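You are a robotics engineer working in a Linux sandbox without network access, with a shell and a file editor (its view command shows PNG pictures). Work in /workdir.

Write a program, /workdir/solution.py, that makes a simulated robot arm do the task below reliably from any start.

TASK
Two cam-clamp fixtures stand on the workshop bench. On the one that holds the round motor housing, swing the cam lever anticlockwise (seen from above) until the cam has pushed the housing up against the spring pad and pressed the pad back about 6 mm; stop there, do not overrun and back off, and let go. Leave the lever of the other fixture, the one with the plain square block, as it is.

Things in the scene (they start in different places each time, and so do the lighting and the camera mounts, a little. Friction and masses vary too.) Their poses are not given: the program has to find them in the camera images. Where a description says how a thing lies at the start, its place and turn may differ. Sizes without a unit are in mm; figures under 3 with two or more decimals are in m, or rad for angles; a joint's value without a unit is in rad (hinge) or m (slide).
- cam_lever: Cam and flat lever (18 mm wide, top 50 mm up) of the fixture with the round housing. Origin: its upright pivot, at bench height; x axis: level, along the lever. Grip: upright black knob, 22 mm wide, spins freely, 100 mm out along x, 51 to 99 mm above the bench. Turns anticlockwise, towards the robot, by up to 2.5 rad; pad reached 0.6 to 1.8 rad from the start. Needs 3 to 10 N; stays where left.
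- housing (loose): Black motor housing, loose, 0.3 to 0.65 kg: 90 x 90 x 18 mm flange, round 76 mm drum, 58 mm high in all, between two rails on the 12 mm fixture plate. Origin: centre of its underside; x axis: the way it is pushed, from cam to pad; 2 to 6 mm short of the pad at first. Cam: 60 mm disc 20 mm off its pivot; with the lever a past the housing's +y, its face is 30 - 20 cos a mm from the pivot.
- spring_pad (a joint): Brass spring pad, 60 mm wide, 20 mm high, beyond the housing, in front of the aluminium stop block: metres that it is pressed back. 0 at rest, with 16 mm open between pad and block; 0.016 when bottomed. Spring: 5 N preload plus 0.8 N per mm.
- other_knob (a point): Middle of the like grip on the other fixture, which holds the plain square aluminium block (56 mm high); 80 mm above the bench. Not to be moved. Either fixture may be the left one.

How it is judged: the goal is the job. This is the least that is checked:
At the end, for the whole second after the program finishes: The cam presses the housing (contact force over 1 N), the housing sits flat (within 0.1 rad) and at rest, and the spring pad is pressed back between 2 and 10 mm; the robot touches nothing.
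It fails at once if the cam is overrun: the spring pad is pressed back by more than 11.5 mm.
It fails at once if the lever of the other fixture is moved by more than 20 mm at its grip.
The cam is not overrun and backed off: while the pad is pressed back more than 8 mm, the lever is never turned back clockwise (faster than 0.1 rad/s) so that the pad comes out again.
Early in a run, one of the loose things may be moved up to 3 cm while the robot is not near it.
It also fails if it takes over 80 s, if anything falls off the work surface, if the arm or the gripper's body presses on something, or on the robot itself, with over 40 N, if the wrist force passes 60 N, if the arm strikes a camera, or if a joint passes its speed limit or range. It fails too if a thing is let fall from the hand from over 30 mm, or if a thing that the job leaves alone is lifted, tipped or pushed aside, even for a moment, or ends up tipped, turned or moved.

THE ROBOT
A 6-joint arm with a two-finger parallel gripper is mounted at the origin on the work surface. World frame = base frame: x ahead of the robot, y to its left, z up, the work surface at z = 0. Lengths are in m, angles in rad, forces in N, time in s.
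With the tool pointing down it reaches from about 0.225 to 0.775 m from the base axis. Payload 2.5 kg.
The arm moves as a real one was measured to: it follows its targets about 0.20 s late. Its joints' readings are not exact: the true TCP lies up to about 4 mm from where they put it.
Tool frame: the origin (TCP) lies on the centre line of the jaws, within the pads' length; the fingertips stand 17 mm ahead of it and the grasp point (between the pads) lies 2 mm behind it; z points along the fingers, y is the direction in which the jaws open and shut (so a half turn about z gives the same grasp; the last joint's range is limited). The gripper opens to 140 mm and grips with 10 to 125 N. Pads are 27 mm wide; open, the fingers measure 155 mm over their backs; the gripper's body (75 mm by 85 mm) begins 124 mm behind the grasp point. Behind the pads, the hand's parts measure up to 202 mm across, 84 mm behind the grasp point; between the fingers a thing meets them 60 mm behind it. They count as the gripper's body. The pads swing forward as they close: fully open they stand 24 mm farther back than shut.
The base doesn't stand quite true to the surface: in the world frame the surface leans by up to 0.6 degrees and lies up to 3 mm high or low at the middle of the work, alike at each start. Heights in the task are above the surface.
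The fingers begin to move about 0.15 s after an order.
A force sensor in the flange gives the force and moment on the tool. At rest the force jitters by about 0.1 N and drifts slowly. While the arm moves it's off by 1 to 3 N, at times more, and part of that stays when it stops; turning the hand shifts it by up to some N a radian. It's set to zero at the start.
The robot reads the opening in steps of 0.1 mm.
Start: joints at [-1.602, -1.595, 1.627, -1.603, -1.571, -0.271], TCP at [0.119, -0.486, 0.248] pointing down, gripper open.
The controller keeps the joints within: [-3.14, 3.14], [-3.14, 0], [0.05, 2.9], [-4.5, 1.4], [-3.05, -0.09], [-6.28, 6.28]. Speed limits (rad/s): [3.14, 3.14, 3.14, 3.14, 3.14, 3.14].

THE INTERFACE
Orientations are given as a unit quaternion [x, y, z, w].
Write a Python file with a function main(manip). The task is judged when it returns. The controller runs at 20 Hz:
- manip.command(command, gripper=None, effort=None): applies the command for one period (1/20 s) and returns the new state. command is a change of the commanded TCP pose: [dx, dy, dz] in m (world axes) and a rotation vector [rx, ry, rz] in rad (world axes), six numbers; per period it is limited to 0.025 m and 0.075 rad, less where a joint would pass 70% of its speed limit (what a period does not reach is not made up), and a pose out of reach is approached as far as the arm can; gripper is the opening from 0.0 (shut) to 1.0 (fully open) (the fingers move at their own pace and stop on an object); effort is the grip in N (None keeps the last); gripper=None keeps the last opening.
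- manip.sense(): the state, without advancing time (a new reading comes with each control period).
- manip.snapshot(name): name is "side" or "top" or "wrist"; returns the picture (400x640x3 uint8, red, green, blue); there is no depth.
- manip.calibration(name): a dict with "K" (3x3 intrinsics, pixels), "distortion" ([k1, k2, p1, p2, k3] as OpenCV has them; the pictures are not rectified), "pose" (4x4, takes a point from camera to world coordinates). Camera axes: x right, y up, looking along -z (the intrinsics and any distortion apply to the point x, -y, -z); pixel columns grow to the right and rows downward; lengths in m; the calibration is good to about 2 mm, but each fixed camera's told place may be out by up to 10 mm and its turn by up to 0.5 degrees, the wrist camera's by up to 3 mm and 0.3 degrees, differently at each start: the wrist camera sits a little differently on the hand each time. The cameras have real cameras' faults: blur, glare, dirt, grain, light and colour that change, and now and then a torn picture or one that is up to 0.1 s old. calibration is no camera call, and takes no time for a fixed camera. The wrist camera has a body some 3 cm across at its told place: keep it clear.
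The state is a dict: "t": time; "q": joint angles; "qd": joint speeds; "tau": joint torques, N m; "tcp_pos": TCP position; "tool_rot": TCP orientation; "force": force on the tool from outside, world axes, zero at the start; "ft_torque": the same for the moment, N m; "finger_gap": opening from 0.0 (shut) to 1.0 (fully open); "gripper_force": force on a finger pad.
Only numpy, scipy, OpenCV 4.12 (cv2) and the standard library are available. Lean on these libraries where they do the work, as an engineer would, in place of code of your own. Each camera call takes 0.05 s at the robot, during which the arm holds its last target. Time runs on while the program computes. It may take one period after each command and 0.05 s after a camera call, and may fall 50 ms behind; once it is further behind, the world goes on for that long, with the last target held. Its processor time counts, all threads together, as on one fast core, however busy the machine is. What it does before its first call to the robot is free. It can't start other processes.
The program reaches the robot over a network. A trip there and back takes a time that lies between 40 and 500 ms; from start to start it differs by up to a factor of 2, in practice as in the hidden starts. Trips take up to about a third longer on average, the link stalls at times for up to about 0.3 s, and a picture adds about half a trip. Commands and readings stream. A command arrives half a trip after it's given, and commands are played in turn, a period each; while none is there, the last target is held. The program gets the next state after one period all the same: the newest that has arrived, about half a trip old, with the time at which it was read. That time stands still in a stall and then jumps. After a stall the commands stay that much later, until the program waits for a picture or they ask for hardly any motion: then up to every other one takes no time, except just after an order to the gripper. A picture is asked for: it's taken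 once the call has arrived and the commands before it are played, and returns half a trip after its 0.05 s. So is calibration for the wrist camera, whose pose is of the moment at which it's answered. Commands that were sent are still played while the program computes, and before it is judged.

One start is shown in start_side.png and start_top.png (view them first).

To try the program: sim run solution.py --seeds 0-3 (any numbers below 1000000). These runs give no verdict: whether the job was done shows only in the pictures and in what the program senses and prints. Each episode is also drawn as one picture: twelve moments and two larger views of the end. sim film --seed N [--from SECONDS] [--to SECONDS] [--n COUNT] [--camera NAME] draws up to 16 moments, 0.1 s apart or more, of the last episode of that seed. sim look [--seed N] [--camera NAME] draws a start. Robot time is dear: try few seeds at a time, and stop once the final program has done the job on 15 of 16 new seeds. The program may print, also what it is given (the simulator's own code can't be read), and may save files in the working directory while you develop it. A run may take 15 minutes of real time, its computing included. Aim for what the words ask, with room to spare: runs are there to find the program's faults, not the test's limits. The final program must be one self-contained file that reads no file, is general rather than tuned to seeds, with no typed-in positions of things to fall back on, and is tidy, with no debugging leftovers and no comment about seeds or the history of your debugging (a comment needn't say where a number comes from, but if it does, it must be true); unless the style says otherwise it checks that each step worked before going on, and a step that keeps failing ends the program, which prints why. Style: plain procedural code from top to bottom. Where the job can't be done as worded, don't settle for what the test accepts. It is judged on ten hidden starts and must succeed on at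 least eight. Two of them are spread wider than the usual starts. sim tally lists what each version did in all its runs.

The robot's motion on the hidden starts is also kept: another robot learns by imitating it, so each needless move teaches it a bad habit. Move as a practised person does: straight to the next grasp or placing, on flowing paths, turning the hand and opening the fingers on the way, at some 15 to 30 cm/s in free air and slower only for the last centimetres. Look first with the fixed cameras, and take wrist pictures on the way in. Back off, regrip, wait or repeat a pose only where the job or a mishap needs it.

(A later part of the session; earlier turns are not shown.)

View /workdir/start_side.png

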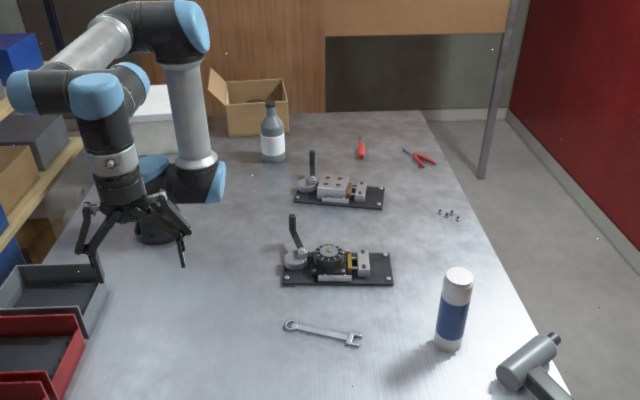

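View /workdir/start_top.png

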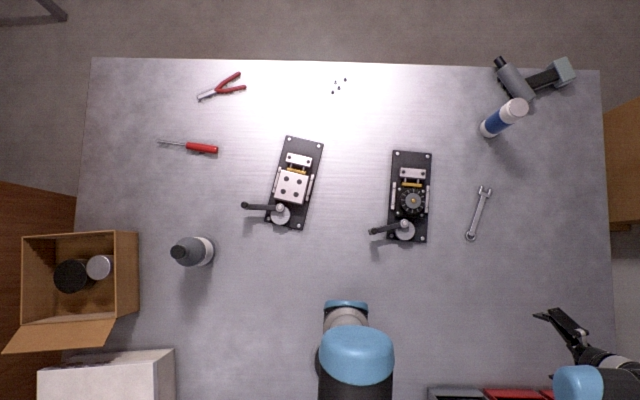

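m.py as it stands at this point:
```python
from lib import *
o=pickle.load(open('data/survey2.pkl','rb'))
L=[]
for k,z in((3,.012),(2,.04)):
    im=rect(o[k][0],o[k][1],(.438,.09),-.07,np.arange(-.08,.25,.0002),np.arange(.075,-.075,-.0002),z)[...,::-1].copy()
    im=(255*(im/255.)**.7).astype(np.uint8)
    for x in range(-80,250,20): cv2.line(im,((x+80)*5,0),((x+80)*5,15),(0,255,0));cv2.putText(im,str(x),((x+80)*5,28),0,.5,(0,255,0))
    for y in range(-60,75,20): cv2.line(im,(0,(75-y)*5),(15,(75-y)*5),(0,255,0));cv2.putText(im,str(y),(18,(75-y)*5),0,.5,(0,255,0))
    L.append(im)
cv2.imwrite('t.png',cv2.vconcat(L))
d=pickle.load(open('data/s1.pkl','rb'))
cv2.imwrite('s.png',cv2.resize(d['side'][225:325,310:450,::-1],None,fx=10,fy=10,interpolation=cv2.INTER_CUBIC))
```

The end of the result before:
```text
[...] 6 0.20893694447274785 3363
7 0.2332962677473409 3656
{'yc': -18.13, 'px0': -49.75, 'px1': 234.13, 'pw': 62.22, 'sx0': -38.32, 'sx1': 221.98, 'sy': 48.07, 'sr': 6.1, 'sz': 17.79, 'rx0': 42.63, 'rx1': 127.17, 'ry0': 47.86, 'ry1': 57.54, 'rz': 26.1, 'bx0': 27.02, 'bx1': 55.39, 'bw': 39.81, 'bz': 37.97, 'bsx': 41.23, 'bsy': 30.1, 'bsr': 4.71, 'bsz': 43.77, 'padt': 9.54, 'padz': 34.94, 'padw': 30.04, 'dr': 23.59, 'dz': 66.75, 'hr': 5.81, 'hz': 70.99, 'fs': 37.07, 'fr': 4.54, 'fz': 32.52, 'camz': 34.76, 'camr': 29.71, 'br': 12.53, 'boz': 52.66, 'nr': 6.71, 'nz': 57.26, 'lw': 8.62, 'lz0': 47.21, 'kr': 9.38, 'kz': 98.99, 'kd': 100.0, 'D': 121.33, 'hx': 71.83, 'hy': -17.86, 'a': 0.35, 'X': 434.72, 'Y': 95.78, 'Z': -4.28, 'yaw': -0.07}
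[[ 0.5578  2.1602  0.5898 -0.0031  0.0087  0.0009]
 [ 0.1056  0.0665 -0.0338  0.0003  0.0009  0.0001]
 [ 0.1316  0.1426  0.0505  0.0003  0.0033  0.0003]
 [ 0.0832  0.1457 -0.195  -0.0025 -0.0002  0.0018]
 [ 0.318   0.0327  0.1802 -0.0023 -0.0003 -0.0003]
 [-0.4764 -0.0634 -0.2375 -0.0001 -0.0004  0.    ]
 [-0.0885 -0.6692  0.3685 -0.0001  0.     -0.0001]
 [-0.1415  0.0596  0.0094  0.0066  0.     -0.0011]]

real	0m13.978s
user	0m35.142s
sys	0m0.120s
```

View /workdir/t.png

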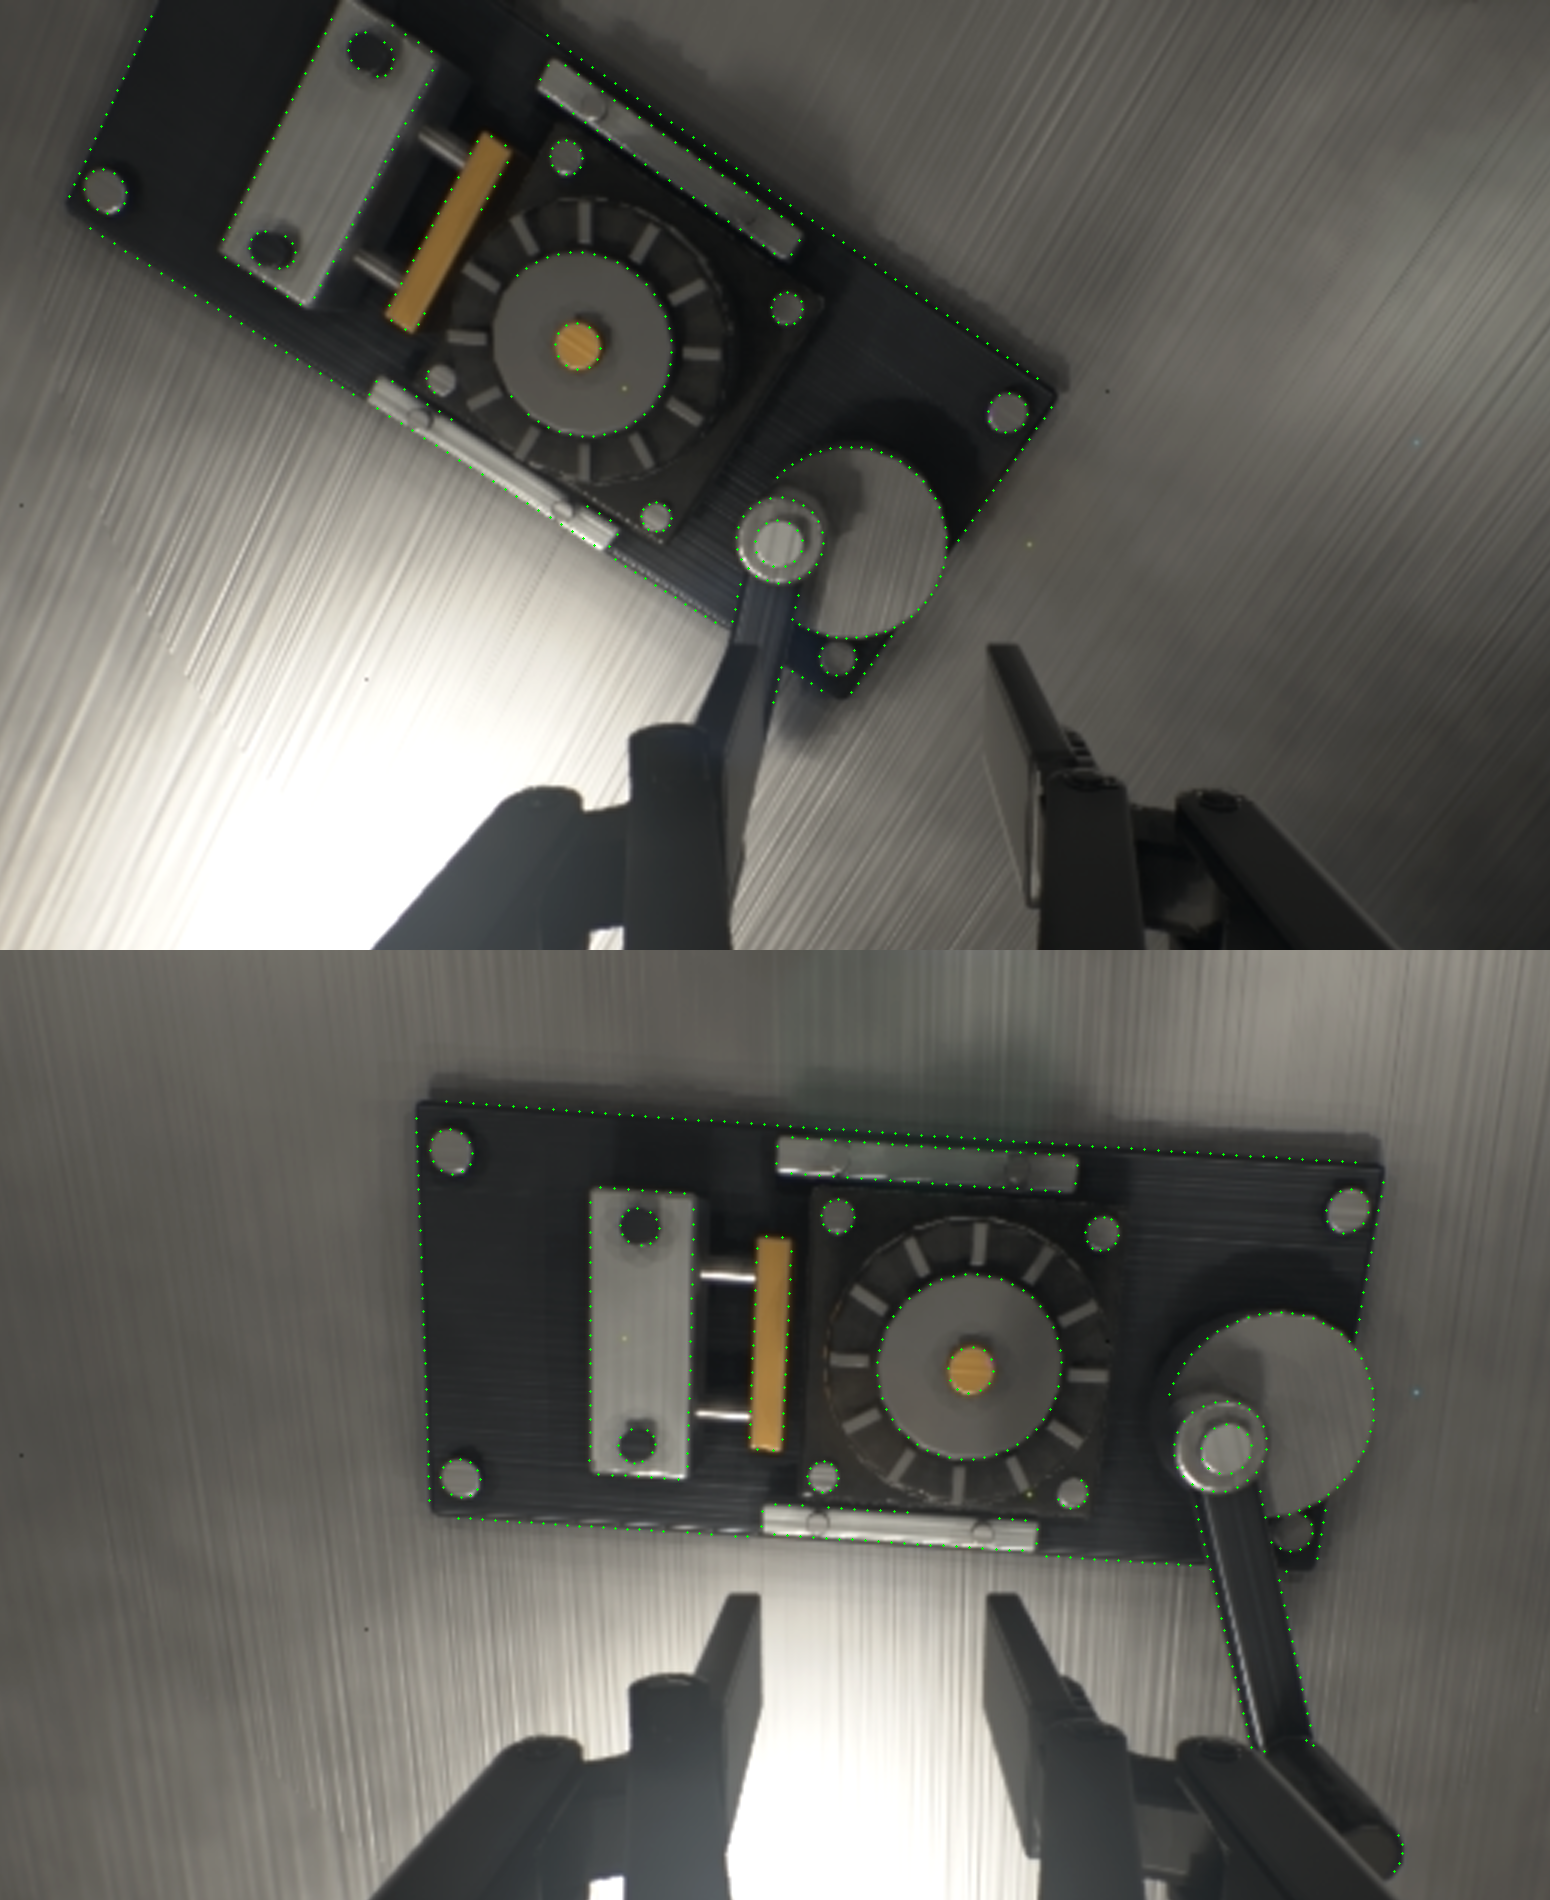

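```bash
cd /workdir; cat > solution.py <<'E'
"""Clamp the motor housing: swing its fixture's cam lever until the pad is back 6 mm.

A fixed camera finds the fixture that holds the housing. A wrist picture taken on
the way in measures the pivot, the lever and the pad's distance from the pivot, which
give the angle to swing to. The pad's travel is checked before and after letting go.
"""
import itertools

import cv2
import numpy as np
from scipy.optimize import least_squares
from scipy.spatial.transform import Rotation

# ---------------------------------------------------------------- the job (m, rad, N, s)
PRESS_GOAL = 0.006
PRESS_SLACK = 0.001
CAM_RADIUS, CAM_THROW, FLANGE = 0.030, 0.020, 0.090
LEVER_LENGTH, KNOB_WIDTH, GRIP_HEIGHT = 0.100, 0.022, 0.080
LOOK_HEIGHT = 0.170
PERIOD, STROKE = 0.05, 0.140
OPENING, EFFORT = 0.060, 30.0
FORCE_LIMIT = 35.0
TRIES = 3

# ---------------------------------------------------------------- the fixture's model
# A fixture is a vector: the pivot's pose in the world, the lever's angle past +y, and,
# in the fixture's frame, the pad's face at rest, the housing's centre and the pad's travel.
X, Y, Z, YAW, ROLL, PITCH, ANGLE, REST, HOUSING_X, HOUSING_Y, PRESS = range(11)
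BASE, LEVER, STOP, PAD, HOUSING = range(5)
MIDLINE = -18  # mm from the pivot to the line along which the housing slides


def make_solids():
    """Upright boxes and cylinders: part, round?, centre x y, half sizes x y, bottom, top
    (mm, from the task and from close-up pictures), and the shade of the top against what
    surrounds it (1 lighter, -1 darker, 0 no usable edge)."""
    rows = [(BASE, 0, 92, MIDLINE, 142, 62, 0, 12, -1),       # plate
            (BASE, 1, 0, 0, 12.5, 12.5, 34, 52, 1),           # boss on the pivot
            (BASE, 1, 0, 0, 6.7, 6.7, 52, 56.5, 1),           # its nut
            (LEVER, 1, -20, 0, 29.8, 29.8, 13, 34, 1),        # cam
            (LEVER, 0, 0, 52, 8.8, 52, 44, 50, -1),           # lever
            (LEVER, 1, 0, 100, 10.5, 10.5, 51, 99, -1),       # knob
            (STOP, 0, 41, MIDLINE, 14.3, 39.8, 12, 37.5, 1),  # stop block
            (PAD, 0, 5, MIDLINE, 4.8, 30, 14, 34, 1),         # brass pad
            (HOUSING, 1, 0, 0, 38, 38, 30, 64, 0),            # drum
            (HOUSING, 1, 0, 0, 23.6, 23.6, 64, 66, 1),        # grey cover
            (HOUSING, 1, 0, 0, 5.8, 5.8, 66, 70, 1)]          # brass hub
    for side in (-1, 1):
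        rows.append((BASE, 0, 84.8, MIDLINE + side * 52.7, 42.3, 4.9, 12, 25.5, 1))  # rail
        rows.append((STOP, 1, 41, MIDLINE + side * 30, 4.7, 4.7, 37.5, 43, -1))      # screws
        for end in (-1, 1):
            rows.append((BASE, 1, 92 + end * 130, MIDLINE + side * 48, 6, 6, 12, 17, 1))
            rows.append((HOUSING, 1, end * 37, side * 37, 4.5, 4.5, 30, 32, 1))
    return np.array(rows) * ([1, 1] + [0.001] * 6 + [1])


def make_edges(solids):
    """Points on the solids' rims: place, outward normal, solid's number, bottom rim?"""
    rows = []
    for number, (_, is_round, x, y, half_x, half_y, bottom, top, shade) in enumerate(solids):
        half = np.array([half_x, half_y])
        if is_round:
            turn = np.linspace(0, 2 * np.pi, max(10, int(half_x / 0.0008)), endpoint=False)
            rim = [(normal * half, normal) for normal in np.c_[np.cos(turn), np.sin(turn)]]
        else:
            rim = []
            for axis, sign in itertools.product((0, 1), (-1, 1)):
                count = max(2, int(half[1 - axis] / (0.002 if shade > 0 else 0.003)))
                normal, along = sign * np.eye(2)[axis], np.eye(2)[1 - axis]
                rim += [((normal + along * t) * half, normal)
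                        for t in 0.95 * ((2 * np.arange(count) + 1) / count - 1)]
        for z in {1: [top], -1: [top, bottom], 0: []}[shade]:
            rows += [(x + p[0], y + p[1], z, *n, 0, number, z == bottom) for p, n in rim]
    rows = np.array(rows)
    return rows[:, :3], rows[:, 3:6], rows[:, 6].astype(int), rows[:, 7] > 0


SOLIDS = make_solids()
POINTS, NORMALS, OWNER, IS_BOTTOM = make_edges(SOLIDS)
PART, SHADE = SOLIDS[OWNER, 0].astype(int), SOLIDS[OWNER, 8]


def part_frames(fixtures):
    """Rotation (n, 5, 3, 3) and origin (n, 5, 3) of each part of each fixture."""
    f = np.atleast_2d(fixtures)
    base = Rotation.from_euler("xyz", f[:, [ROLL, PITCH, YAW]])
    rotation = np.repeat(base.as_matrix()[:, None], 5, axis=1)
    rotation[:, LEVER] = (base * Rotation.from_rotvec(f[:, [ANGLE]] * [0, 0, 1])).as_matrix()
    shift = np.zeros((len(f), 5, 3))
    shift[:, STOP, 0] = f[:, REST]
    shift[:, PAD, 0] = f[:, REST] + f[:, PRESS]
    shift[:, HOUSING, :2] = f[:, [HOUSING_X, HOUSING_Y]]
    return rotation, f[:, None, :3] + shift @ base.inv().as_matrix()


def place(fixtures, points, parts):
    """World places (n, m, 3) of points given in the frames of their parts."""
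    rotation, origin = part_frames(fixtures)
    world = np.empty((len(origin), len(points), 3))
    for part in np.unique(parts):
        mine = parts == part
        world[:, mine] = points[mine] @ rotation[:, part].transpose(0, 2, 1) + origin[:, [part]]
    return world


def place_one(fixture, part, point):
    return place(fixture, np.array([point], float), np.array([part]))[0, 0]


def knob_place(fixture, height=GRIP_HEIGHT):
    return place_one(fixture, LEVER, (0, LEVER_LENGTH, height))


def cam_face(angle):
    return CAM_RADIUS - CAM_THROW * np.cos(angle)


def angle_for_face(distance):
    return np.arccos(np.clip((CAM_RADIUS - distance) / CAM_THROW, -1, 1))


# ---------------------------------------------------------------- seeing
def project(points, camera):
    """Pixels of an array of world points of any shape."""
    pose, K = camera["pose"], camera["K"]
    k1, k2, p1, p2, k3 = camera["distortion"]
    local = (points - pose[:3, 3]) @ pose[:3, :3]
    x, y = -local[..., 0] / local[..., 2], local[..., 1] / local[..., 2]
    r = np.minimum(x * x + y * y, 2.0)
    radial = 1 + r * (k1 + r * (k2 + r * k3))
    u = x * radial + 2 * p1 * x * y + p2 * (r + 2 * x * x)
    v = y * radial + p1 * (r + 2 * y * y) + 2 * p2 * x * y
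    return np.stack([K[0, 0] * u + K[0, 2], K[1, 1] * v + K[1, 2]], axis=-1)


def sample(image, pixels, method=cv2.INTER_LINEAR):
    return cv2.remap(image, pixels.astype(np.float32), None, method)


def to_grey(picture):
    return np.sqrt(picture.astype(np.float32) @ np.float32([0.5, 0.35, 0.15]))


def edge_field(grey, blur):
    """The gradient, levelled so that faint and strong edges count nearly alike."""
    smooth = cv2.GaussianBlur(grey, (0, 0), blur)
    gx, gy = (cv2.Sobel(smooth, -1, *order, scale=blur / 8) for order in ((1, 0), (0, 1)))
    size = np.sqrt(gx * gx + gy * gy + 0.1)
    return cv2.merge([gx / size, gy / size])


def visible_edges(fixture, camera):
    """Numbers of the edge points in view, and their image normals from light to dark."""
    eye = camera["pose"][:3, 3]
    world, outside, onward = (
        place(fixture, POINTS + 1e-4 * step, PART)[0]
        for step in (0, NORMALS, np.cross([0, 0, 1], NORMALS)))
    # A dark solid shows only its outline: the bottom rim on the near side, else the top.
    near_side = np.sum((eye - world) * (outside - world), axis=1) > 0
    seen = (SHADE > 0) | (near_side == IS_BOTTOM)
    rotation, origin = (a[0] for a in part_frames(fixture))
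    for number, solid in enumerate(SOLIDS):
        part = int(solid[0])
        start, ray = (world - origin[part]) @ rotation[part], (eye - world) @ rotation[part]
        reach = (np.linspace(solid[6], solid[7], 4)[:, None] - start[:, 2]) / ray[:, 2]
        cut = np.abs(start[:, :2] + reach[..., None] * ray[:, :2] - solid[2:4]) / (solid[4:6] + 0.002)
        inside = np.linalg.norm(cut, ord=2 if solid[1] else np.inf, axis=-1) < 1
        seen &= ~np.any(inside & (reach > 1e-4), axis=0) | (OWNER == number)
    pixels = project(world, camera)
    seen &= sample(camera["clear"], pixels[None], cv2.INTER_NEAREST)[0] > 0
    normal = (project(onward, camera) - pixels)[:, ::-1] * [1, -1]
    facing = np.sign(np.sum(normal * (project(outside, camera) - pixels), axis=1))
    normal *= (SHADE * facing / np.linalg.norm(normal, axis=1))[:, None]
    return np.flatnonzero(seen), normal[seen]


def sweep(fixture, camera, field, parts, ranges, thin=1):
    """Try a grid of changes to the fixture; keep the one whose parts match the edges best."""
    edges, normal = visible_edges(fixture, camera)
    keep = np.flatnonzero(np.isin(PART[edges], parts))[::thin]
    if len(keep) == 0:
        return fixture
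    edges, normal = edges[keep], normal[keep]
    changes = np.array(list(itertools.product(*ranges.values())))
    trials = np.tile(fixture, (len(changes), 1))
    trials[:, list(ranges)] += changes
    slopes = sample(field, project(place(trials, POINTS[edges], PART[edges]), camera))
    return trials[np.argmin(np.einsum("nmk,mk->n", slopes, normal))]


def refine(fixture, camera, grey, prior, spread, reaches):
    """Least-squares fit of the model to the nearest edges, searched over shrinking reaches
    (pixels). Returns the fixture and, per part, the share of its edges that were found."""
    smooth = cv2.GaussianBlur(grey, (0, 0), 0.7)
    for reach in reaches:
        edges, normal = visible_edges(fixture, camera)
        if len(edges) < 50:
            return fixture, np.zeros(5)
        pixels = project(place(fixture, POINTS[edges], PART[edges])[0], camera)
        steps = np.arange(-reach - 0.5, reach + 0.6, 0.25)
        profile = sample(smooth, pixels[:, None] + steps[:, None] * normal[:, None], cv2.INTER_CUBIC)
        drop = profile[:, :-4] - profile[:, 4:]
        best = drop.argmax(axis=1)
        found = (best > 0) & (best < drop.shape[1] - 1) & (drop.max(axis=1) > 0.12)
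        offset = steps[2:-2][best]
        nudged = place(fixture + np.diag(spread * 1e-3), POINTS[edges], PART[edges])
        slope = np.einsum("nmk,mk->mn", project(nudged, camera) - pixels, normal) * 1e3
        matrix = np.vstack([slope[found], 0.5 * np.eye(len(spread))])
        wanted = np.r_[offset[found], 0.5 * (prior - fixture) / spread]
        step = np.zeros(len(spread))
        for _ in range(6):
            weight = 1 / np.sqrt(1 + ((matrix @ step - wanted) / (0.2 * reach)) ** 2)
            weight[-len(spread):] = 1
            step = np.linalg.lstsq(matrix * weight[:, None], wanted * weight, rcond=None)[0]
        fixture = fixture + step * spread
    hit = found & (np.abs(slope @ step - offset) < 0.8)
    return fixture, np.bincount(PART[edges], hit, 5) / np.maximum(np.bincount(PART[edges], None, 5), 10)


def blank_fixture():
    """A fixture at the origin with its moving parts midway in their ranges at the start."""
    fixture = np.zeros(11)
    fixture[[ANGLE, REST, HOUSING_X, HOUSING_Y]] = 0.4, 0.118, 0.069, MIDLINE / 1000
    return fixture


def candidate_fixtures(grey, camera, count=4):
    """Slide and turn the model's outline over a plan view of the bench in the arm's reach."""
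    cell, level, half = 0.004, 0.02, 64
    xs, ys = np.arange(0.15, 0.95, cell), np.arange(-0.55, 0.55, cell)
    plan = np.dstack([*np.meshgrid(xs, ys), np.full((len(ys), len(xs)), level)])
    field = cv2.split(edge_field(sample(grey, project(plan, camera)), 1.0))
    view = plan.mean(axis=(0, 1)) - camera["pose"][:3, 3]
    edges = np.isin(PART, (BASE, STOP)) & ~IS_BOTTOM
    yaws, scores = np.arange(-0.9, 0.91, 0.06), []
    for yaw in yaws:
        fixture = blank_fixture()
        fixture[YAW] = yaw
        points = place(fixture, POINTS[edges], PART[edges])[0]
        points += (level - points[:, [2]]) * view / view[2]
        columns, rows = np.round(points[:, :2] / cell).astype(int).T + half
        inward = -Rotation.from_euler("z", yaw).apply(NORMALS[edges]) * SHADE[edges, None]
        kernels = np.zeros((2 * half + 1, 2 * half + 1, 2), np.float32)
        np.add.at(kernels, (rows, columns), inward[:, :2])
        scores.append(sum(cv2.filter2D(f, -1, k, borderType=cv2.BORDER_CONSTANT)
                          for f, k in zip(field, cv2.split(kernels))))
    scores = np.array(scores)
    score, turn = scores.max(axis=0), scores.argmax(axis=0)
    fixtures = []
    for _ in range(count):
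        column, row = cv2.minMaxLoc(score)[3]
        fixture = blank_fixture()
        fixture[[X, Y, YAW]] = xs[column], ys[row], yaws[turn[row, column]]
        fixtures.append(fixture)
        cv2.circle(score, (column, row), int(0.12 / cell), 0, -1)
    return fixtures


def workpiece_lightness(fixture, camera, grey):
    """Shade of the workpiece's top: 0 like the black plate, 1 like the aluminium stop."""
    turn = np.linspace(0, 2 * np.pi, 24, endpoint=False)
    across = np.linspace(-0.018, 0.018, 9) + MIDLINE / 1000
    patches = [(HOUSING, [(0.031 * np.cos(t), 0.031 * np.sin(t), 0.065) for t in turn]),
               (STOP, [(0.041, y, 0.037) for y in across]),
               (BASE, [(0.215, y, 0.012) for y in across])]
    top, stop, plate = (
        np.median(sample(grey, project(place(fixture, np.array(p), np.full(len(p), part)), camera)))
        for part, p in patches)
    return (top - plate) / max(stop - plate, 0.1)


def find_housing_fixture(picture, camera):
    """The fixture with the housing, from a fixed camera; None if it can't be made out."""
    camera = dict(camera, clear=np.ones(picture.shape[:2], np.uint8))
    grey = to_grey(picture)
    field = edge_field(grey, 1.0)
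    spread = np.array([0.02, 0.02, 0.005, 0.1, 0.003, 0.003, 0.2, 0.01, 0.01, 0.001, 0.0002])
    best, best_match = None, 0.45
    for fixture in candidate_fixtures(grey, camera):
        near = np.linspace(-0.008, 0.008, 5)
        fixture = sweep(fixture, camera, field, [BASE], {X: near, Y: near, YAW: near * 6}, thin=2)
        fixture = sweep_moving_parts(fixture, camera, field, 0.6)
        fixture, share = refine(fixture, camera, grey, fixture, spread, (2.5, 1.5))
        match = share[[BASE, STOP, HOUSING]].mean()
        if match > best_match and workpiece_lightness(fixture, camera, grey) < 0.5:
            best, best_match = fixture, match
    return best


def sweep_moving_parts(fixture, camera, field, angle_range):
    slide = np.linspace(-0.016, 0.016, 33)
    fixture = sweep(fixture, camera, field, [LEVER], {ANGLE: np.linspace(-1, 1, 61) * angle_range})
    fixture = sweep(fixture, camera, field, [STOP], {REST: slide})
    return sweep(fixture, camera, field, [HOUSING], {HOUSING_X: slide})


def pose_matrix(state):
    pose = np.eye(4)
    pose[:3, :3] = Rotation.from_quat(state["tool_rot"]).as_matrix()
    pose[:3, 3] = state["tcp_pos"]
    return pose


def wrist_view(mount, state, shape):
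    """The wrist camera at this state, with a mask of the pixels the fingers leave clear."""
    clear = np.zeros(shape[:2], np.uint8)
    clear[5:-5, 5:-5] = 1
    inner = state["finger_gap"] * STROKE / 2
    fingers = [((-0.016, 0.016), (inner - 0.002, inner + 0.011), (-0.050, 0.019)),
               ((-0.016, 0.016), (inner + 0.002, inner + 0.030), (-0.075, -0.040)),
               ((-0.021, 0.021), (inner + 0.004, inner + 0.046), (-0.130, -0.050))]
    for box, side in itertools.product(fingers, (-1, 1)):
        corners = np.array(list(itertools.product(*box))) * [1, side, 1]
        cv2.fillConvexPoly(clear, cv2.convexHull(project(corners, mount).astype(np.int32)), 0)
    return dict(mount, pose=pose_matrix(state) @ mount["pose"], clear=clear)


def measure_fixture(picture, camera, guess, doubt):
    """Fit the fixture in a wrist picture, from a guess that may be `doubt` metres off."""
    grey = to_grey(picture)
    shifts = np.arange(-doubt, doubt + 1e-6, 0.003)
    fixture = sweep(guess, camera, edge_field(grey, 2.5), [BASE, STOP, HOUSING],
                    {X: shifts, Y: shifts}, thin=2)
    spread = np.array([0.02, 0.02, 0.008, 0.1, 0.008, 0.008, 0.2, 0.01, 0.01, 0.001, 0.002])
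    fixture, _ = refine(fixture, camera, grey, fixture, spread, (6, 4))
    fixture = sweep_moving_parts(fixture, camera, edge_field(grey, 1.5), 0.6)
    fixture[PRESS] = max(0.0, pad_travel(fixture))
    prior = fixture.copy()
    prior[[Z, ROLL, PITCH]] = guess[[Z, ROLL, PITCH]]
    return refine(fixture, camera, grey, prior, spread, (4, 3, 2, 2))


def pad_travel(fixture):
    """How far the housing's flange reaches past the pad's place of rest."""
    return fixture[HOUSING_X] + FLANGE / 2 - fixture[REST]
E
cat > off.py <<'E'
import pickle,time,sys,cv2,numpy as np
import solution as S
cv2.setNumThreads(1)
np.set_printoptions(precision=4,suppress=True,linewidth=170)
def show(f): return np.round(f*[1e3,1e3,1e3,1,1,1,1,1e3,1e3,1e3,1e3],3)
def overlay(img,cam,f,k=2):
    im=img[...,::-1].copy();im[cam['clear']==0]//=2;im[cam['clear']==0]+=np.uint8([60,0,0])
    im=cv2.resize(im,None,fx=k,fy=k,interpolation=cv2.INTER_CUBIC)
    e,n=S.visible_edges(f,cam)
    for p in S.project(S.place(f,S.POINTS[e],S.PART[e])[0],cam):cv2.circle(im,tuple(((p+.5)*k-.5).round().astype(int).tolist()),1,(0,255,0),-1)
    return im
if __name__=='__main__':
    wl=S.workpiece_lightness;rf=S.refine
    def refine(f,c,g,*a):
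        f,s=rf(f,c,g,*a);print('    ',show(f)[[0,1,3,6,7,8]],s.round(2),round(float(wl(f,c,g)),2));return f,s
    S.refine=refine
    for i in range(8):
        d=pickle.load(open(f'data/s{i}.pkl','rb'))
        for n in('top','side'):
            t=time.process_time();f=S.find_housing_fixture(d[n],d[n+'_cal']);print(i,n,None if f is None else show(f),round(time.process_time()-t,2))
    S.refine=rf
    d=pickle.load(open(f'data/s2.pkl','rb'));f0=S.find_housing_fixture(d['top'],d['top_cal'])
    mount=dict(d['wrist_cal'],pose=np.linalg.inv(S.pose_matrix(d['state']))@d['wrist_cal']['pose']);L=[]
    for img,cal,s in pickle.load(open('data/survey2.pkl','rb')):
        t=time.process_time();cam=S.wrist_view(mount,s,img.shape);f,sh=S.measure_fixture(img,cam,f0,.03);print(show(f),sh.round(2),round(time.process_time()-t,2));L.append(overlay(img,cam,f))
    cv2.imwrite('t.png',cv2.vconcat([L[0],L[3]]))
E
OMP_NUM_THREADS=1 OPENBLAS_NUM_THREADS=1 python3 off.py
```

View /workdir/t.png

```text
     [ 572.822 -228.68     0.176    0.454  120.015   70.457] [0.82 0.76 0.93 0.53 0.32] 0.96
     [556.441  95.16   -0.252   0.166 125.333  77.086] [0.87 0.78 0.85 1.   1.  ] 0.21
     [705.757  48.329   0.288   0.837 103.38   53.791] [0.12 0.41 0.17 0.12 0.17] -38.84
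     [ 730.275 -201.213    0.158    1.009  121.      78.263] [0.24 0.26 0.   0.   0.07] -9.07
0 top [556.441  95.16    3.08   -0.252  -0.001  -0.      0.166 125.333  77.086 -17.86    0.004] 0.48
     [ 564.306 -219.119    0.171    0.458  119.875   75.783] [0.68 0.89 0.81 0.67 0.26] 1.03
     [546.871  97.484  -0.256   0.188 124.317  76.262] [0.83 0.81 0.86 0.74 0.86] 0.5
     [ 452.678 -268.542    0.223    0.795  120.638   78.858] [0.19 0.04 0.3  0.2  0.16] -0.29
     [549.226 -78.257   0.589   0.281 109.422  55.377] [0.21 0.16 0.21 0.32 0.25] -0.04
0 side [546.871  97.484  -3.446  -0.256  -0.002   0.001   0.188 124.317  76.262 -18.674   0.021] 0.42
     [ 526.311 -257.5      0.22     0.279  111.853   62.278] [0.94 0.74 1.   1.   0.99] -0.12
     [563.637 146.583  -0.103   0.152 119.06   69.984] [0.88 0.81 0.81 0.37 0.31] 0.91
     [442.512 169.706  -0.159   0.015 124.801  92.621] [0.19 0.03 0.31 0.3  0.25] -47.52
     [ 345.912 -249.837    0.02     0.293  109.313   78.789] [0.13 0.03 0.22 0.09 0.09] 0.89
1 top [ 526.311 -257.5     -3.673    0.22     0.      -0.       0.279  111.853   62.278  -17.399    0.02 ] 0.4
     [ 535.4   -272.282    0.21     0.304  112.719   63.17 ] [0.71 0.81 0.78 0.97 0.96] -1.87
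     [573.607 125.993  -0.096   0.089 119.922  63.128] [0.59 0.59 0.68 0.47 0.21] 1.14
     [441.819  85.365  -0.076   1.105 124.361  84.062] [0.2  0.01 0.42 0.15 0.27] 1.03
     [ 512.47  -428.456    0.878    1.009  117.652   83.956] [0.16 0.16 0.21 0.   0.32] -11.52
1 side [ 535.4   -272.282  -10.725    0.21    -0.003    0.001    0.304  112.719   63.17   -18.098   -0.007] 0.39
     [443.37   98.73   -0.065   0.371 121.768  71.635] [0.86 0.73 0.89 0.97 1.  ] 0.17
     [ 525.405 -232.149   -0.087    0.505  119.562   70.592] [0.82 0.68 0.97 0.53 0.41] 0.85
     [ 556.456 -361.195    0.678   -0.1    119.669   78.039] [0.22 0.2  0.21 0.07 0.25] 0.59
     [ 404.484 -214.86    -0.189    0.439  122.242   86.327] [0.25 0.11 0.26 0.33 0.2 ] -29.13
2 top [443.37   98.73    4.663  -0.065  -0.001  -0.      0.371 121.768  71.635 -17.371  -0.027] 0.39
     [ 524.786 -218.294   -0.077    0.486  119.852   57.462] [0.74 0.83 0.91 0.97 0.06] 1.01
     [442.394 109.42   -0.064   0.389 120.462  71.529] [0.92 0.76 0.94 0.94 0.76] -0.48
     [ 687.365 -230.015   -0.48    -0.272  118.025   88.557] [0.14 0.12 0.25 0.05 0.19] -0.59
     [ 534.214 -333.798    0.053    0.716  125.739   88.611] [0.12 0.17 0.16 0.   0.2 ] 0.76
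2 side [442.394 109.42   -2.699  -0.064  -0.002  -0.001   0.389 120.462  71.529 -17.735  -0.05 ] 0.41
     [568.997 -66.255  -0.033   0.497 114.204  64.745] [0.81 0.78 0.92 0.91 0.96] 0.25
     [602.464 287.455  -0.289   0.214 118.945  71.56 ] [0.79 0.82 1.   0.59 0.23] 1.05
     [478.92   56.574  -0.849   0.805 116.44   56.228] [0.17 0.06 0.28 0.35 0.24] 0.76
     [ 489.466 -143.681    0.358    0.78   121.704   52.969] [0.19 0.   0.26 0.47 0.17] -0.01
3 top [568.997 -66.255   1.524  -0.033  -0.     -0.      0.497 114.204  64.745 -17.61   -0.029] 0.4
     [574.236 -56.959  -0.039   0.522 113.631  64.498] [0.75 0.83 0.96 0.97 0.82] -0.8
     [593.964 263.869  -0.142  -0.062 122.643  76.536] [0.38 0.32 0.44 0.59 0.27] 0.61
     [758.444 197.873   0.03   -0.065 111.4    90.868] [0.12 0.35 0.33 0.   0.22] 0.84
     [ 678.976 -105.796    0.189    0.291  128.552   83.698] [0.21 0.32 0.1  0.   0.1 ] -5.1
3 side [574.236 -56.959 -12.668  -0.039  -0.002   0.002   0.522 113.631  64.498 -17.636  -0.012] 0.39
     [506.23  197.838  -0.136   0.24  119.745  70.108] [0.95 0.82 0.93 1.   1.  ] 0.01
     [ 528.805 -179.952   -0.079    0.488  119.375   70.648] [0.86 0.77 0.75 0.47 0.36] 0.97
     [666.707 178.813  -0.384   1.039 132.     79.503] [0.19 0.15 0.   0.   0.09] -1.1
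     [584.267 306.447  -0.935   0.187 121.038  62.787] [0.22 0.09 0.18 0.09 0.13] 0.88
4 top [506.23  197.838  -8.997  -0.136  -0.      0.001   0.24  119.745  70.108 -17.483  -0.028] 0.39
     [ 531.217 -178.623   -0.072    0.511  119.322   77.231] [0.76 0.74 0.88 0.55 0.17] 0.86
     [504.151 199.61   -0.134   0.265 119.705  69.456] [0.73 0.62 0.9  0.91 0.79] 0.47
     [747.34  423.884  -0.817   0.501 112.704  91.361] [0.23 0.31 0.32 0.09 0.24] -3.28
     [ 687.263 -235.751   -0.853   -0.191  112.556   87.365] [0.17 0.27 0.19 0.   0.18] 0.02
4 side [504.151 199.61   -3.361  -0.134  -0.001   0.001   0.265 119.705  69.456 -18.034  -0.022] 0.39
     [ 515.228 -234.595    0.037    0.446  126.022   76.707] [0.95 0.63 1.   1.   0.96] 0.12
     [496.339 166.074  -0.109   0.257 119.246  70.33 ] [0.85 0.82 0.96 0.56 0.3 ] 0.94
     [521.849  51.928   0.603   0.195 112.27   77.642] [0.12 0.11 0.24 0.1  0.23] 0.48
     [ 423.108 -116.361   -0.939    0.46   114.333   51.455] [0.13 0.   0.21 0.32 0.11] 1.1
5 top [ 515.228 -234.595   -5.433    0.037   -0.001    0.       0.446  126.022   76.707  -17.209    0.015] 0.39
     [ 514.797 -228.034    0.04     0.458  126.714   76.739] [0.9  0.86 0.91 1.   0.94] 0.44
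     [493.021 173.554  -0.098   0.276 119.365  66.893] [0.75 0.8  0.97 0.82 0.11] 1.17
     [ 500.8   -349.425    0.149    0.234  108.902   73.285] [0.13 0.2  0.2  0.21 0.28] -30.66
     [420.116 -87.791  -0.908  -0.169 118.048  50.064] [0.16 0.11 0.26 0.26 0.1 ] 1.53
5 side [ 514.797 -228.034    0.172    0.04    -0.002   -0.002    0.458  126.714   76.739  -18.156   -0.024] 0.39
     [483.372 133.275   0.21    0.418 114.45   62.393] [0.91 0.79 0.76 0.79 0.89] 0.13
     [ 608.648 -194.182    0.184    0.13   120.164   71.002] [0.83 0.64 0.75 0.44 0.28] 1.09
     [ 755.458 -167.588    0.146    0.879  119.566   84.215] [0.33 0.17 0.25 0.   0.41] 0.89
     [474.469 258.716  -0.931   0.939 116.602  71.997] [0.21 0.09 0.39 0.32 0.29] -0.08
6 top [483.372 133.275   0.998   0.21   -0.001  -0.      0.418 114.45   62.393 -17.15   -0.019] 0.39
     [494.426 153.148   0.201   0.457 114.189  62.237] [0.77 0.55 0.8  0.71 0.74] 0.6
     [ 616.528 -181.528    0.174    0.114  118.783   76.066] [0.6  0.56 0.75 0.57 0.28] 0.95
     [570.607 -83.501  -0.874   0.395 134.765  78.975] [0.17 0.21 0.19 0.15 0.1 ] 0.57
     [ 501.19  -192.473    0.103    1.035  121.103   84.858] [0.18 0.03 0.29 0.   0.12] -20.04
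6 side None 0.39
     [ 531.433 -119.842   -0.363    0.341  118.517   68.687] [0.87 0.85 1.   0.97 0.97] 0.0
     [618.947 241.532  -0.005   0.507 121.991  72.318] [0.84 0.84 0.65 0.63 0.21] 1.0
     [502.869 278.784  -0.197   0.611 121.204  76.727] [0.19 0.12 0.25 0.3  0.28] -58.73
     [352.893 -60.543  -0.325   0.38  119.42   88.362] [0.15 0.   0.17 0.6  0.15] 1.02
7 top [ 531.433 -119.842    1.132   -0.363   -0.001   -0.001    0.341  118.517   68.687  -17.702   -0.018] 0.41
     [ 525.994 -109.543   -0.368    0.364  118.339   68.092] [0.76 0.8  0.91 0.97 0.88] 0.13
     [608.687 200.419  -0.113  -0.22  118.674  77.413] [0.29 0.45 0.59 0.62 0.17] 2.51
     [611.001 397.491  -0.029   1.068 113.241  62.445] [0.26 0.24 0.07 0.   0.05] 0.77
     [ 481.708 -403.726   -0.663    0.206  101.165   62.59 ] [0.15 0.04 0.13 0.   0.1 ] -16.86
7 side [ 525.994 -109.543   -3.29    -0.368   -0.002    0.001    0.364  118.339   68.092  -17.968    0.016] 0.39
[431.172  94.888  -3.458  -0.065  -0.008   0.009   0.352 121.461  71.833 -17.707  -0.31 ] [0.94 0.79 0.99 0.97 1.  ] 0.1
[430.838  95.118  -3.875  -0.065  -0.011   0.011   0.357 121.524  71.736 -17.902  -0.32 ] [0.97 0.9  0.91 0.97 1.  ] 0.07
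[432.345  96.071  -3.349  -0.068  -0.01    0.01    0.353 121.474  71.731 -17.79   -0.298] [0.98 0.92 0.99 0.94 1.  ] 0.08
[432.687  95.871  -3.315  -0.065  -0.009   0.008   0.345 121.437  71.75  -17.7    -0.304] [0.93 0.75 0.96 0.97 1.  ] 0.08
[432.027  96.838  -4.398  -0.066   0.003   0.003   0.359 121.777  72.252 -17.61   -0.209] [0.99 0.53 0.95 0.95 0.98] 0.07
[432.039  96.147  -4.768  -0.065  -0.003   0.005   0.335 121.772  71.929 -17.754  -0.486] [0.84 0.86 0.98 1.   1.  ] 0.07
[431.128  93.137  -3.143  -0.064  -0.009   0.007   0.357 120.996  71.737 -17.896  -0.002] [0.96 0.76 0.   1.   1.  ] 0.07
```

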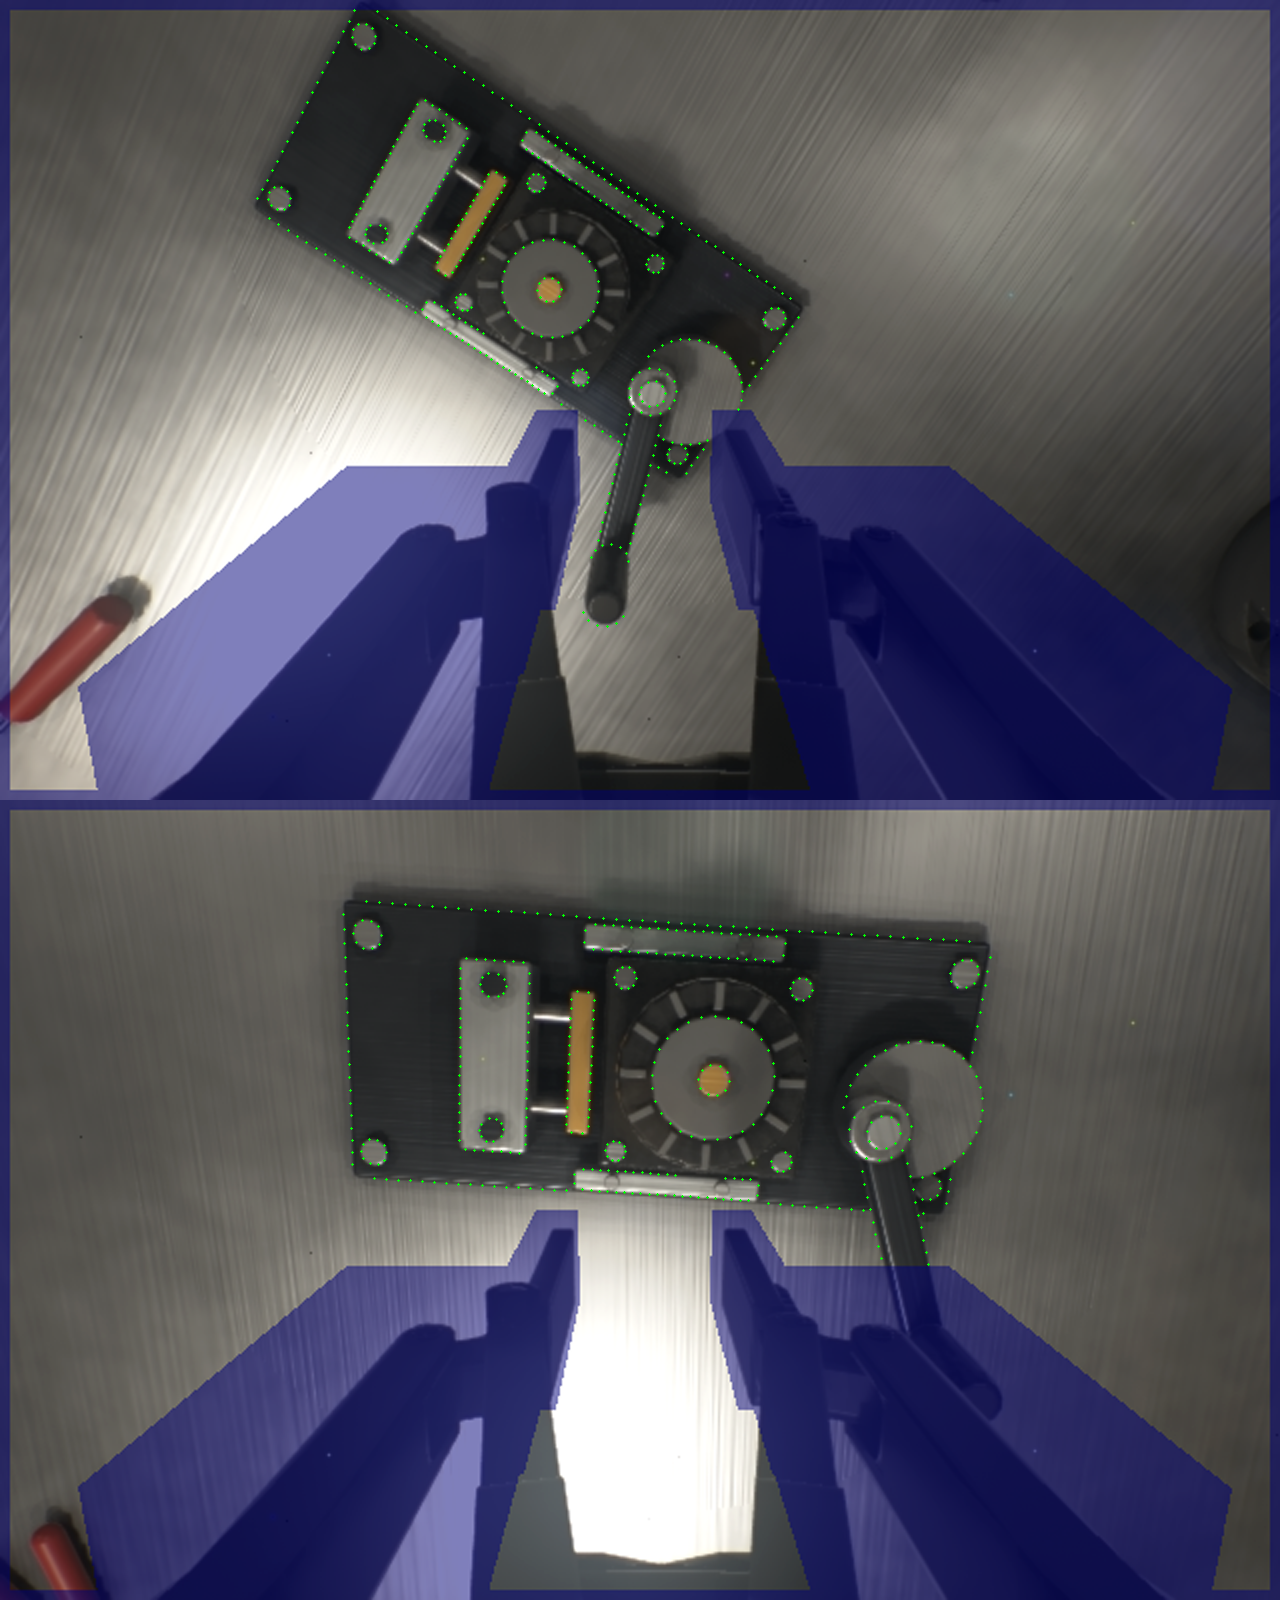

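```bash
cd /workdir; python3 - <<'E'
s=open('solution.py').read()
s=s.replace('''    best, best_match = None, 0.45
''','').replace('''        match = share[[BASE, STOP, HOUSING]].mean()
        if match > best_match and workpiece_lightness(fixture, camera, grey) < 0.5:
            best, best_match = fixture, match
    return best
''','''        if (share[[BASE, STOP, HOUSING]].min() > 0.55
                and workpiece_lightness(fixture, camera, grey) < 0.7):
            return fixture
    return None
''')
s=s.replace('''               ((-0.016, 0.016), (inner + 0.002, inner + 0.030), (-0.075, -0.040)),
               ((-0.021, 0.021), (inner + 0.004, inner + 0.046), (-0.130, -0.050))]''','''               ((-0.016, 0.016), (inner - 0.002, inner + 0.036), (-0.130, -0.048))]''')
s=s.replace("import itertools\n","import itertools\n")
s+='''

def look(manip, mount, guess, doubt, parts):
    """Measure the fixture with the wrist camera; None if the given parts can't be made out."""
    for _ in range(TRIES):
        picture = manip.snapshot("wrist")
        camera = wrist_view(mount, manip.sense(), picture.shape)
        fixture, share = measure_fixture(picture, camera, guess, doubt)
        if share[parts].min() > 0.4:
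            return fixture
    return None


# ---------------------------------------------------------------- moving
# `hand` is the commanded pose, always pointing down: x, y, z and the heading of the tool's x.
def step_to(manip, hand, pose):
    change = pose - hand
    hand[:] = pose
    return manip.command([*change[:3], 0, 0, change[3]])


def hold(manip, periods):
    for _ in range(periods):
        manip.command(np.zeros(6))


def timed(path, speed, speed_up=0.4, slow_down=0.5):
    """One pose per period along a path, with a smooth start and stop."""
    moves = np.diff(path, axis=0) * [1, 1, 1, speed / 1.2]
    along = np.r_[0, np.cumsum(np.linalg.norm(moves, axis=1))]
    duration = max(along[-1] / speed + (speed_up + slow_down) / 2, 0.6)
    t = np.arange(PERIOD / 2, duration, PERIOD)
    pace = (np.sin(np.pi / 2 * np.minimum(t / speed_up, 1))
            * np.sin(np.pi / 2 * np.minimum((duration - t) / slow_down, 1))) ** 2
    reached = np.cumsum(pace) / pace.sum() * along[-1]
    return np.column_stack([np.interp(reached, along, column) for column in path.T])


def curve(start, via, end):
    t = np.linspace(0, 1, 60)[:, None]
    return (1 - t) ** 3 * start + 3 * t * (1 - t) * via + t ** 3 * end


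def follow(manip, hand, poses):
    """Play the poses; False if the hand met something on the way."""
    unloaded = manip.sense()["force"]
    for pose in poses:
        if np.linalg.norm(step_to(manip, hand, pose)["force"] - unloaded) > FORCE_LIMIT:
            return False
    return True


def set_jaws(manip, opening):
    manip.command(np.zeros(6), gripper=opening / STROKE, effort=EFFORT)


def wait_for(manip, condition, seconds=2.5):
    return any(condition(manip.command(np.zeros(6))) for _ in range(int(seconds / PERIOD)))


def holds_knob(state):
    return (abs(state["finger_gap"] * STROKE - KNOB_WIDTH) < 0.005
            and state["gripper_force"] > EFFORT / 2)


def look_pose(fixture):
    """Over the lever, just inside the knob, with the whole fixture across the picture."""
    return np.r_[place_one(fixture, LEVER, (0, 0.075, LOOK_HEIGHT)), fixture[YAW] - 1.25]


def grip_heading(fixture, end_angle):
    """The heading that leaves the housing and the stop in view at the end of the swing."""
    end = fixture.copy()
    end[ANGLE] = end_angle
    dx, dy, _ = place_one(end, PAD, (-FLANGE / 2, MIDLINE / 1000, 0)) - knob_place(end)
    return np.arctan2(dy, dx) - 1.1


def swing(manip, hand, fixture, end_angle):
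    """Carry the knob round the pivot to the end angle; the knob spins, so the hand doesn't."""
    arc = np.tile(fixture, (60, 1))
    arc[:, ANGLE] = np.linspace(fixture[ANGLE], end_angle, len(arc))
    knob = place(arc, np.array([(0, LEVER_LENGTH, GRIP_HEIGHT)]), np.array([LEVER]))[:, 0]
    path = hand + np.c_[knob - knob[0], np.zeros(len(knob))]
    fixture[ANGLE] = end_angle
    return follow(manip, hand, timed(path, 0.12, slow_down=0.9))


# ---------------------------------------------------------------- the job
def clamp(manip):
    """Do the job; returns what to report."""
    state = manip.sense()
    tool = pose_matrix(state)
    hand = np.r_[state["tcp_pos"], np.arctan2(tool[1, 0], tool[0, 0])]

    # Find the fixture with the housing.
    for name in ("top", "side") * TRIES:
        fixture = find_housing_fixture(manip.snapshot(name), manip.calibration(name))
        if fixture is not None:
            break
    else:
        return "Stopped: the fixed cameras show no fixture with a round housing."
    fixture[[Z, ROLL, PITCH]] = 0
    mount = manip.calibration("wrist")
    mount = dict(mount, pose=np.linalg.inv(tool) @ mount["pose"])

    # Go to its lever, bowing out round the base, and measure it from close by.
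    set_jaws(manip, OPENING)
    above = look_pose(fixture)
    via = (hand + above) / 2
    via[:2] *= max(1, 0.38 / np.linalg.norm(via[:2]))
    via[2] = hand[2]
    if not follow(manip, hand, timed(curve(hand, via, above), 0.29)):
        return "Stopped: the hand met something on the way to the fixture."
    hold(manip, 4)
    fixture = look(manip, mount, fixture, 0.036, [BASE, LEVER, STOP])
    if fixture is None:
        return "Stopped: the wrist camera can't make out the fixture."
    end_angle = angle_for_face(fixture[REST] + PRESS_GOAL - FLANGE)

    # Take the knob.
    grip = np.r_[knob_place(fixture), grip_heading(fixture, end_angle)]
    if not follow(manip, hand, timed(curve(hand, grip + [0, 0, 0.06, 0], grip), 0.16)):
        return "Stopped: the hand met something on the way down to the knob."
    set_jaws(manip, 0)
    if not wait_for(manip, holds_knob):
        return "Stopped: the jaws didn't close on the knob."

    # Swing, and see how far the pad has gone; only ever add to the swing.
    for _ in range(TRIES):
        if not swing(manip, hand, fixture, end_angle):
            return "Stopped: the lever is jammed."
        hold(manip, 4)
        seen = look(manip, mount, fixture, 0.009, [BASE, HOUSING])
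        if seen is None:
            break
        seen[REST] = fixture[REST]
        if pad_travel(seen) > PRESS_GOAL - PRESS_SLACK:
            break
        end_angle = angle_for_face(cam_face(end_angle) + PRESS_GOAL - pad_travel(seen))

    # Let go and lift clear.
    set_jaws(manip, OPENING)
    wait_for(manip, lambda s: s["finger_gap"] * STROKE > KNOB_WIDTH + 0.008)
    follow(manip, hand, timed(np.array([hand, hand + [0, 0, 0.09, 0]]), 0.2))
    hold(manip, 4)
    seen = look(manip, mount, fixture, 0.009, [BASE, STOP, HOUSING])
    return f"Done: {pad_travel(seen) * 1000:.1f} mm"


def main(manip):
    print(clamp(manip))
'''
open('solution.py','w').write(s)
E
cat > mkdev.py <<'E'
import sys
s=open('solution.py').read()
truth=len(sys.argv)>1
s+='''

import pickle,hashlib
np.set_printoptions(precision=3,suppress=True,linewidth=170)
_main=main;_mf=measure_fixture;_ff=find_housing_fixture;LOG={'st':[],'pics':[],'fixed':[]};M=[None]
def _show(f): return np.round(f*[1e3,1e3,1e3,1,1,1,1,1e3,1e3,1e3,1e3],3)
def measure_fixture(p,c,g,d,*a):
    f,sh=_mf(p,c,g,d,*a);LOG['pics'].append((p,c,g.copy(),d,f.copy(),M[0].sense()))
    print('t%.1f'%M[0].sense()['t'],_show(f),sh.round(2),'housing %.1f lever %.1f'%(pad_travel(f)*1e3,(cam_face(f[ANGLE])+FLANGE-f[REST])*1e3),'qd %.3f'%abs(M[0].sense()['qd']).max());return f,sh
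def find_housing_fixture(p,c):
    f=_ff(p,c);LOG['fixed'].append((p,c));print('fixed',None if f is None else _show(f));return f
class W:
    def __init__(s,m):s.m=m
    def __getattr__(s,n):return getattr(s.m,n)
    def command(s,c,**k):
        r=s.m.command(c,**k);LOG['st'].append((np.array(c),k,r));return r
def main(manip):
    M[0]=manip
    try:
        _main(W(manip))
        print('end t',manip.sense()['t'])
        if %s:
            f=LOG['pics'][0][4];st=manip.sense();T=pose_matrix(st);hand=np.r_[st['tcp_pos'],np.arctan2(T[1,0],T[0,0])]
            g=np.r_[place_one(f,BASE,(f[REST]+.02,.059,.135)),f[YAW]-np.pi/2]
            follow(manip,hand,timed(np.array([hand,g]),.2));hold(manip,8)
            p=manip.snapshot('wrist');c=manip.calibration('wrist');mount=dict(c,pose=np.linalg.inv(pose_matrix(manip.sense()))@c['pose'])
            print('overhead');measure_fixture(p,wrist_view(mount,manip.sense(),p.shape),LOG['pics'][-1][4],.009)
    finally:
        n=hashlib.md5(LOG['fixed'][0][0].tobytes()).hexdigest()[:5];print('log',n);pickle.dump(LOG,open('data/run_%s.pkl'%n,'wb'))
'''.replace('if %s:','if %s:'%truth)
open('dev.py','w').write(s)
E
python3 mkdev.py t; sim run dev.py --seeds 0-1
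```

```text
seed 0: stopped at 9.11 s: the force at the wrist passed 60 N (9.11 s, 0.42 s of it while the program computed)
  peaks (forces smoothed over 0.04 s; joint_speed as a share of its limit): {'wrist_N': 61.59, 'joint_speed': 0.27}
  printed:
    fixed [556.441  95.16    3.08   -0.252  -0.001  -0.      0.166 125.333  77.086 -17.86    0.004]
    t4.9 [551.022  94.454  -2.984  -0.245  -0.01    0.001   0.175 125.005  77.242 -18.425   0.04 ] [0.94 0.76 0.98 1.   1.  ] housing -2.8 lever -24.7 qd 0.002
    Stopped: the lever is jammed.
    end t 8.525
    log 6f3e2
seed 1: ran (9.71 s, 0.49 s of it while the program computed)
  peaks (forces smoothed over 0.04 s; joint_speed as a share of its limit): {'wrist_N': 51.54, 'joint_speed': 0.2}
  printed:
    fixed [ 526.311 -257.5     -3.673    0.22     0.      -0.       0.279  111.853   62.278  -17.399    0.02 ]
    t3.8 [ 534.161 -272.018   -2.681    0.222   -0.       0.009    0.279  112.365   62.519  -17.716   -0.019] [0.99 0.72 0.83 1.   1.  ] housing -4.8 lever -11.6 qd 0.003
    Stopped: the lever is jammed.
    end t 6.5583
    overhead
    t8.3 [ 534.228 -272.743   -2.359    0.219   -0.004    0.01     0.79   112.426   66.861  -16.033    0.009] [0.91 0.06 0.72 1.   1.  ] housing -0.6 lever -6.5 qd 0.003
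    log 0ec77
seed 0 drawn, picture: /workdir/pics/film_11_0.png
seed 1 drawn, picture: /workdir/pics/film_11_1.png
2 run
```

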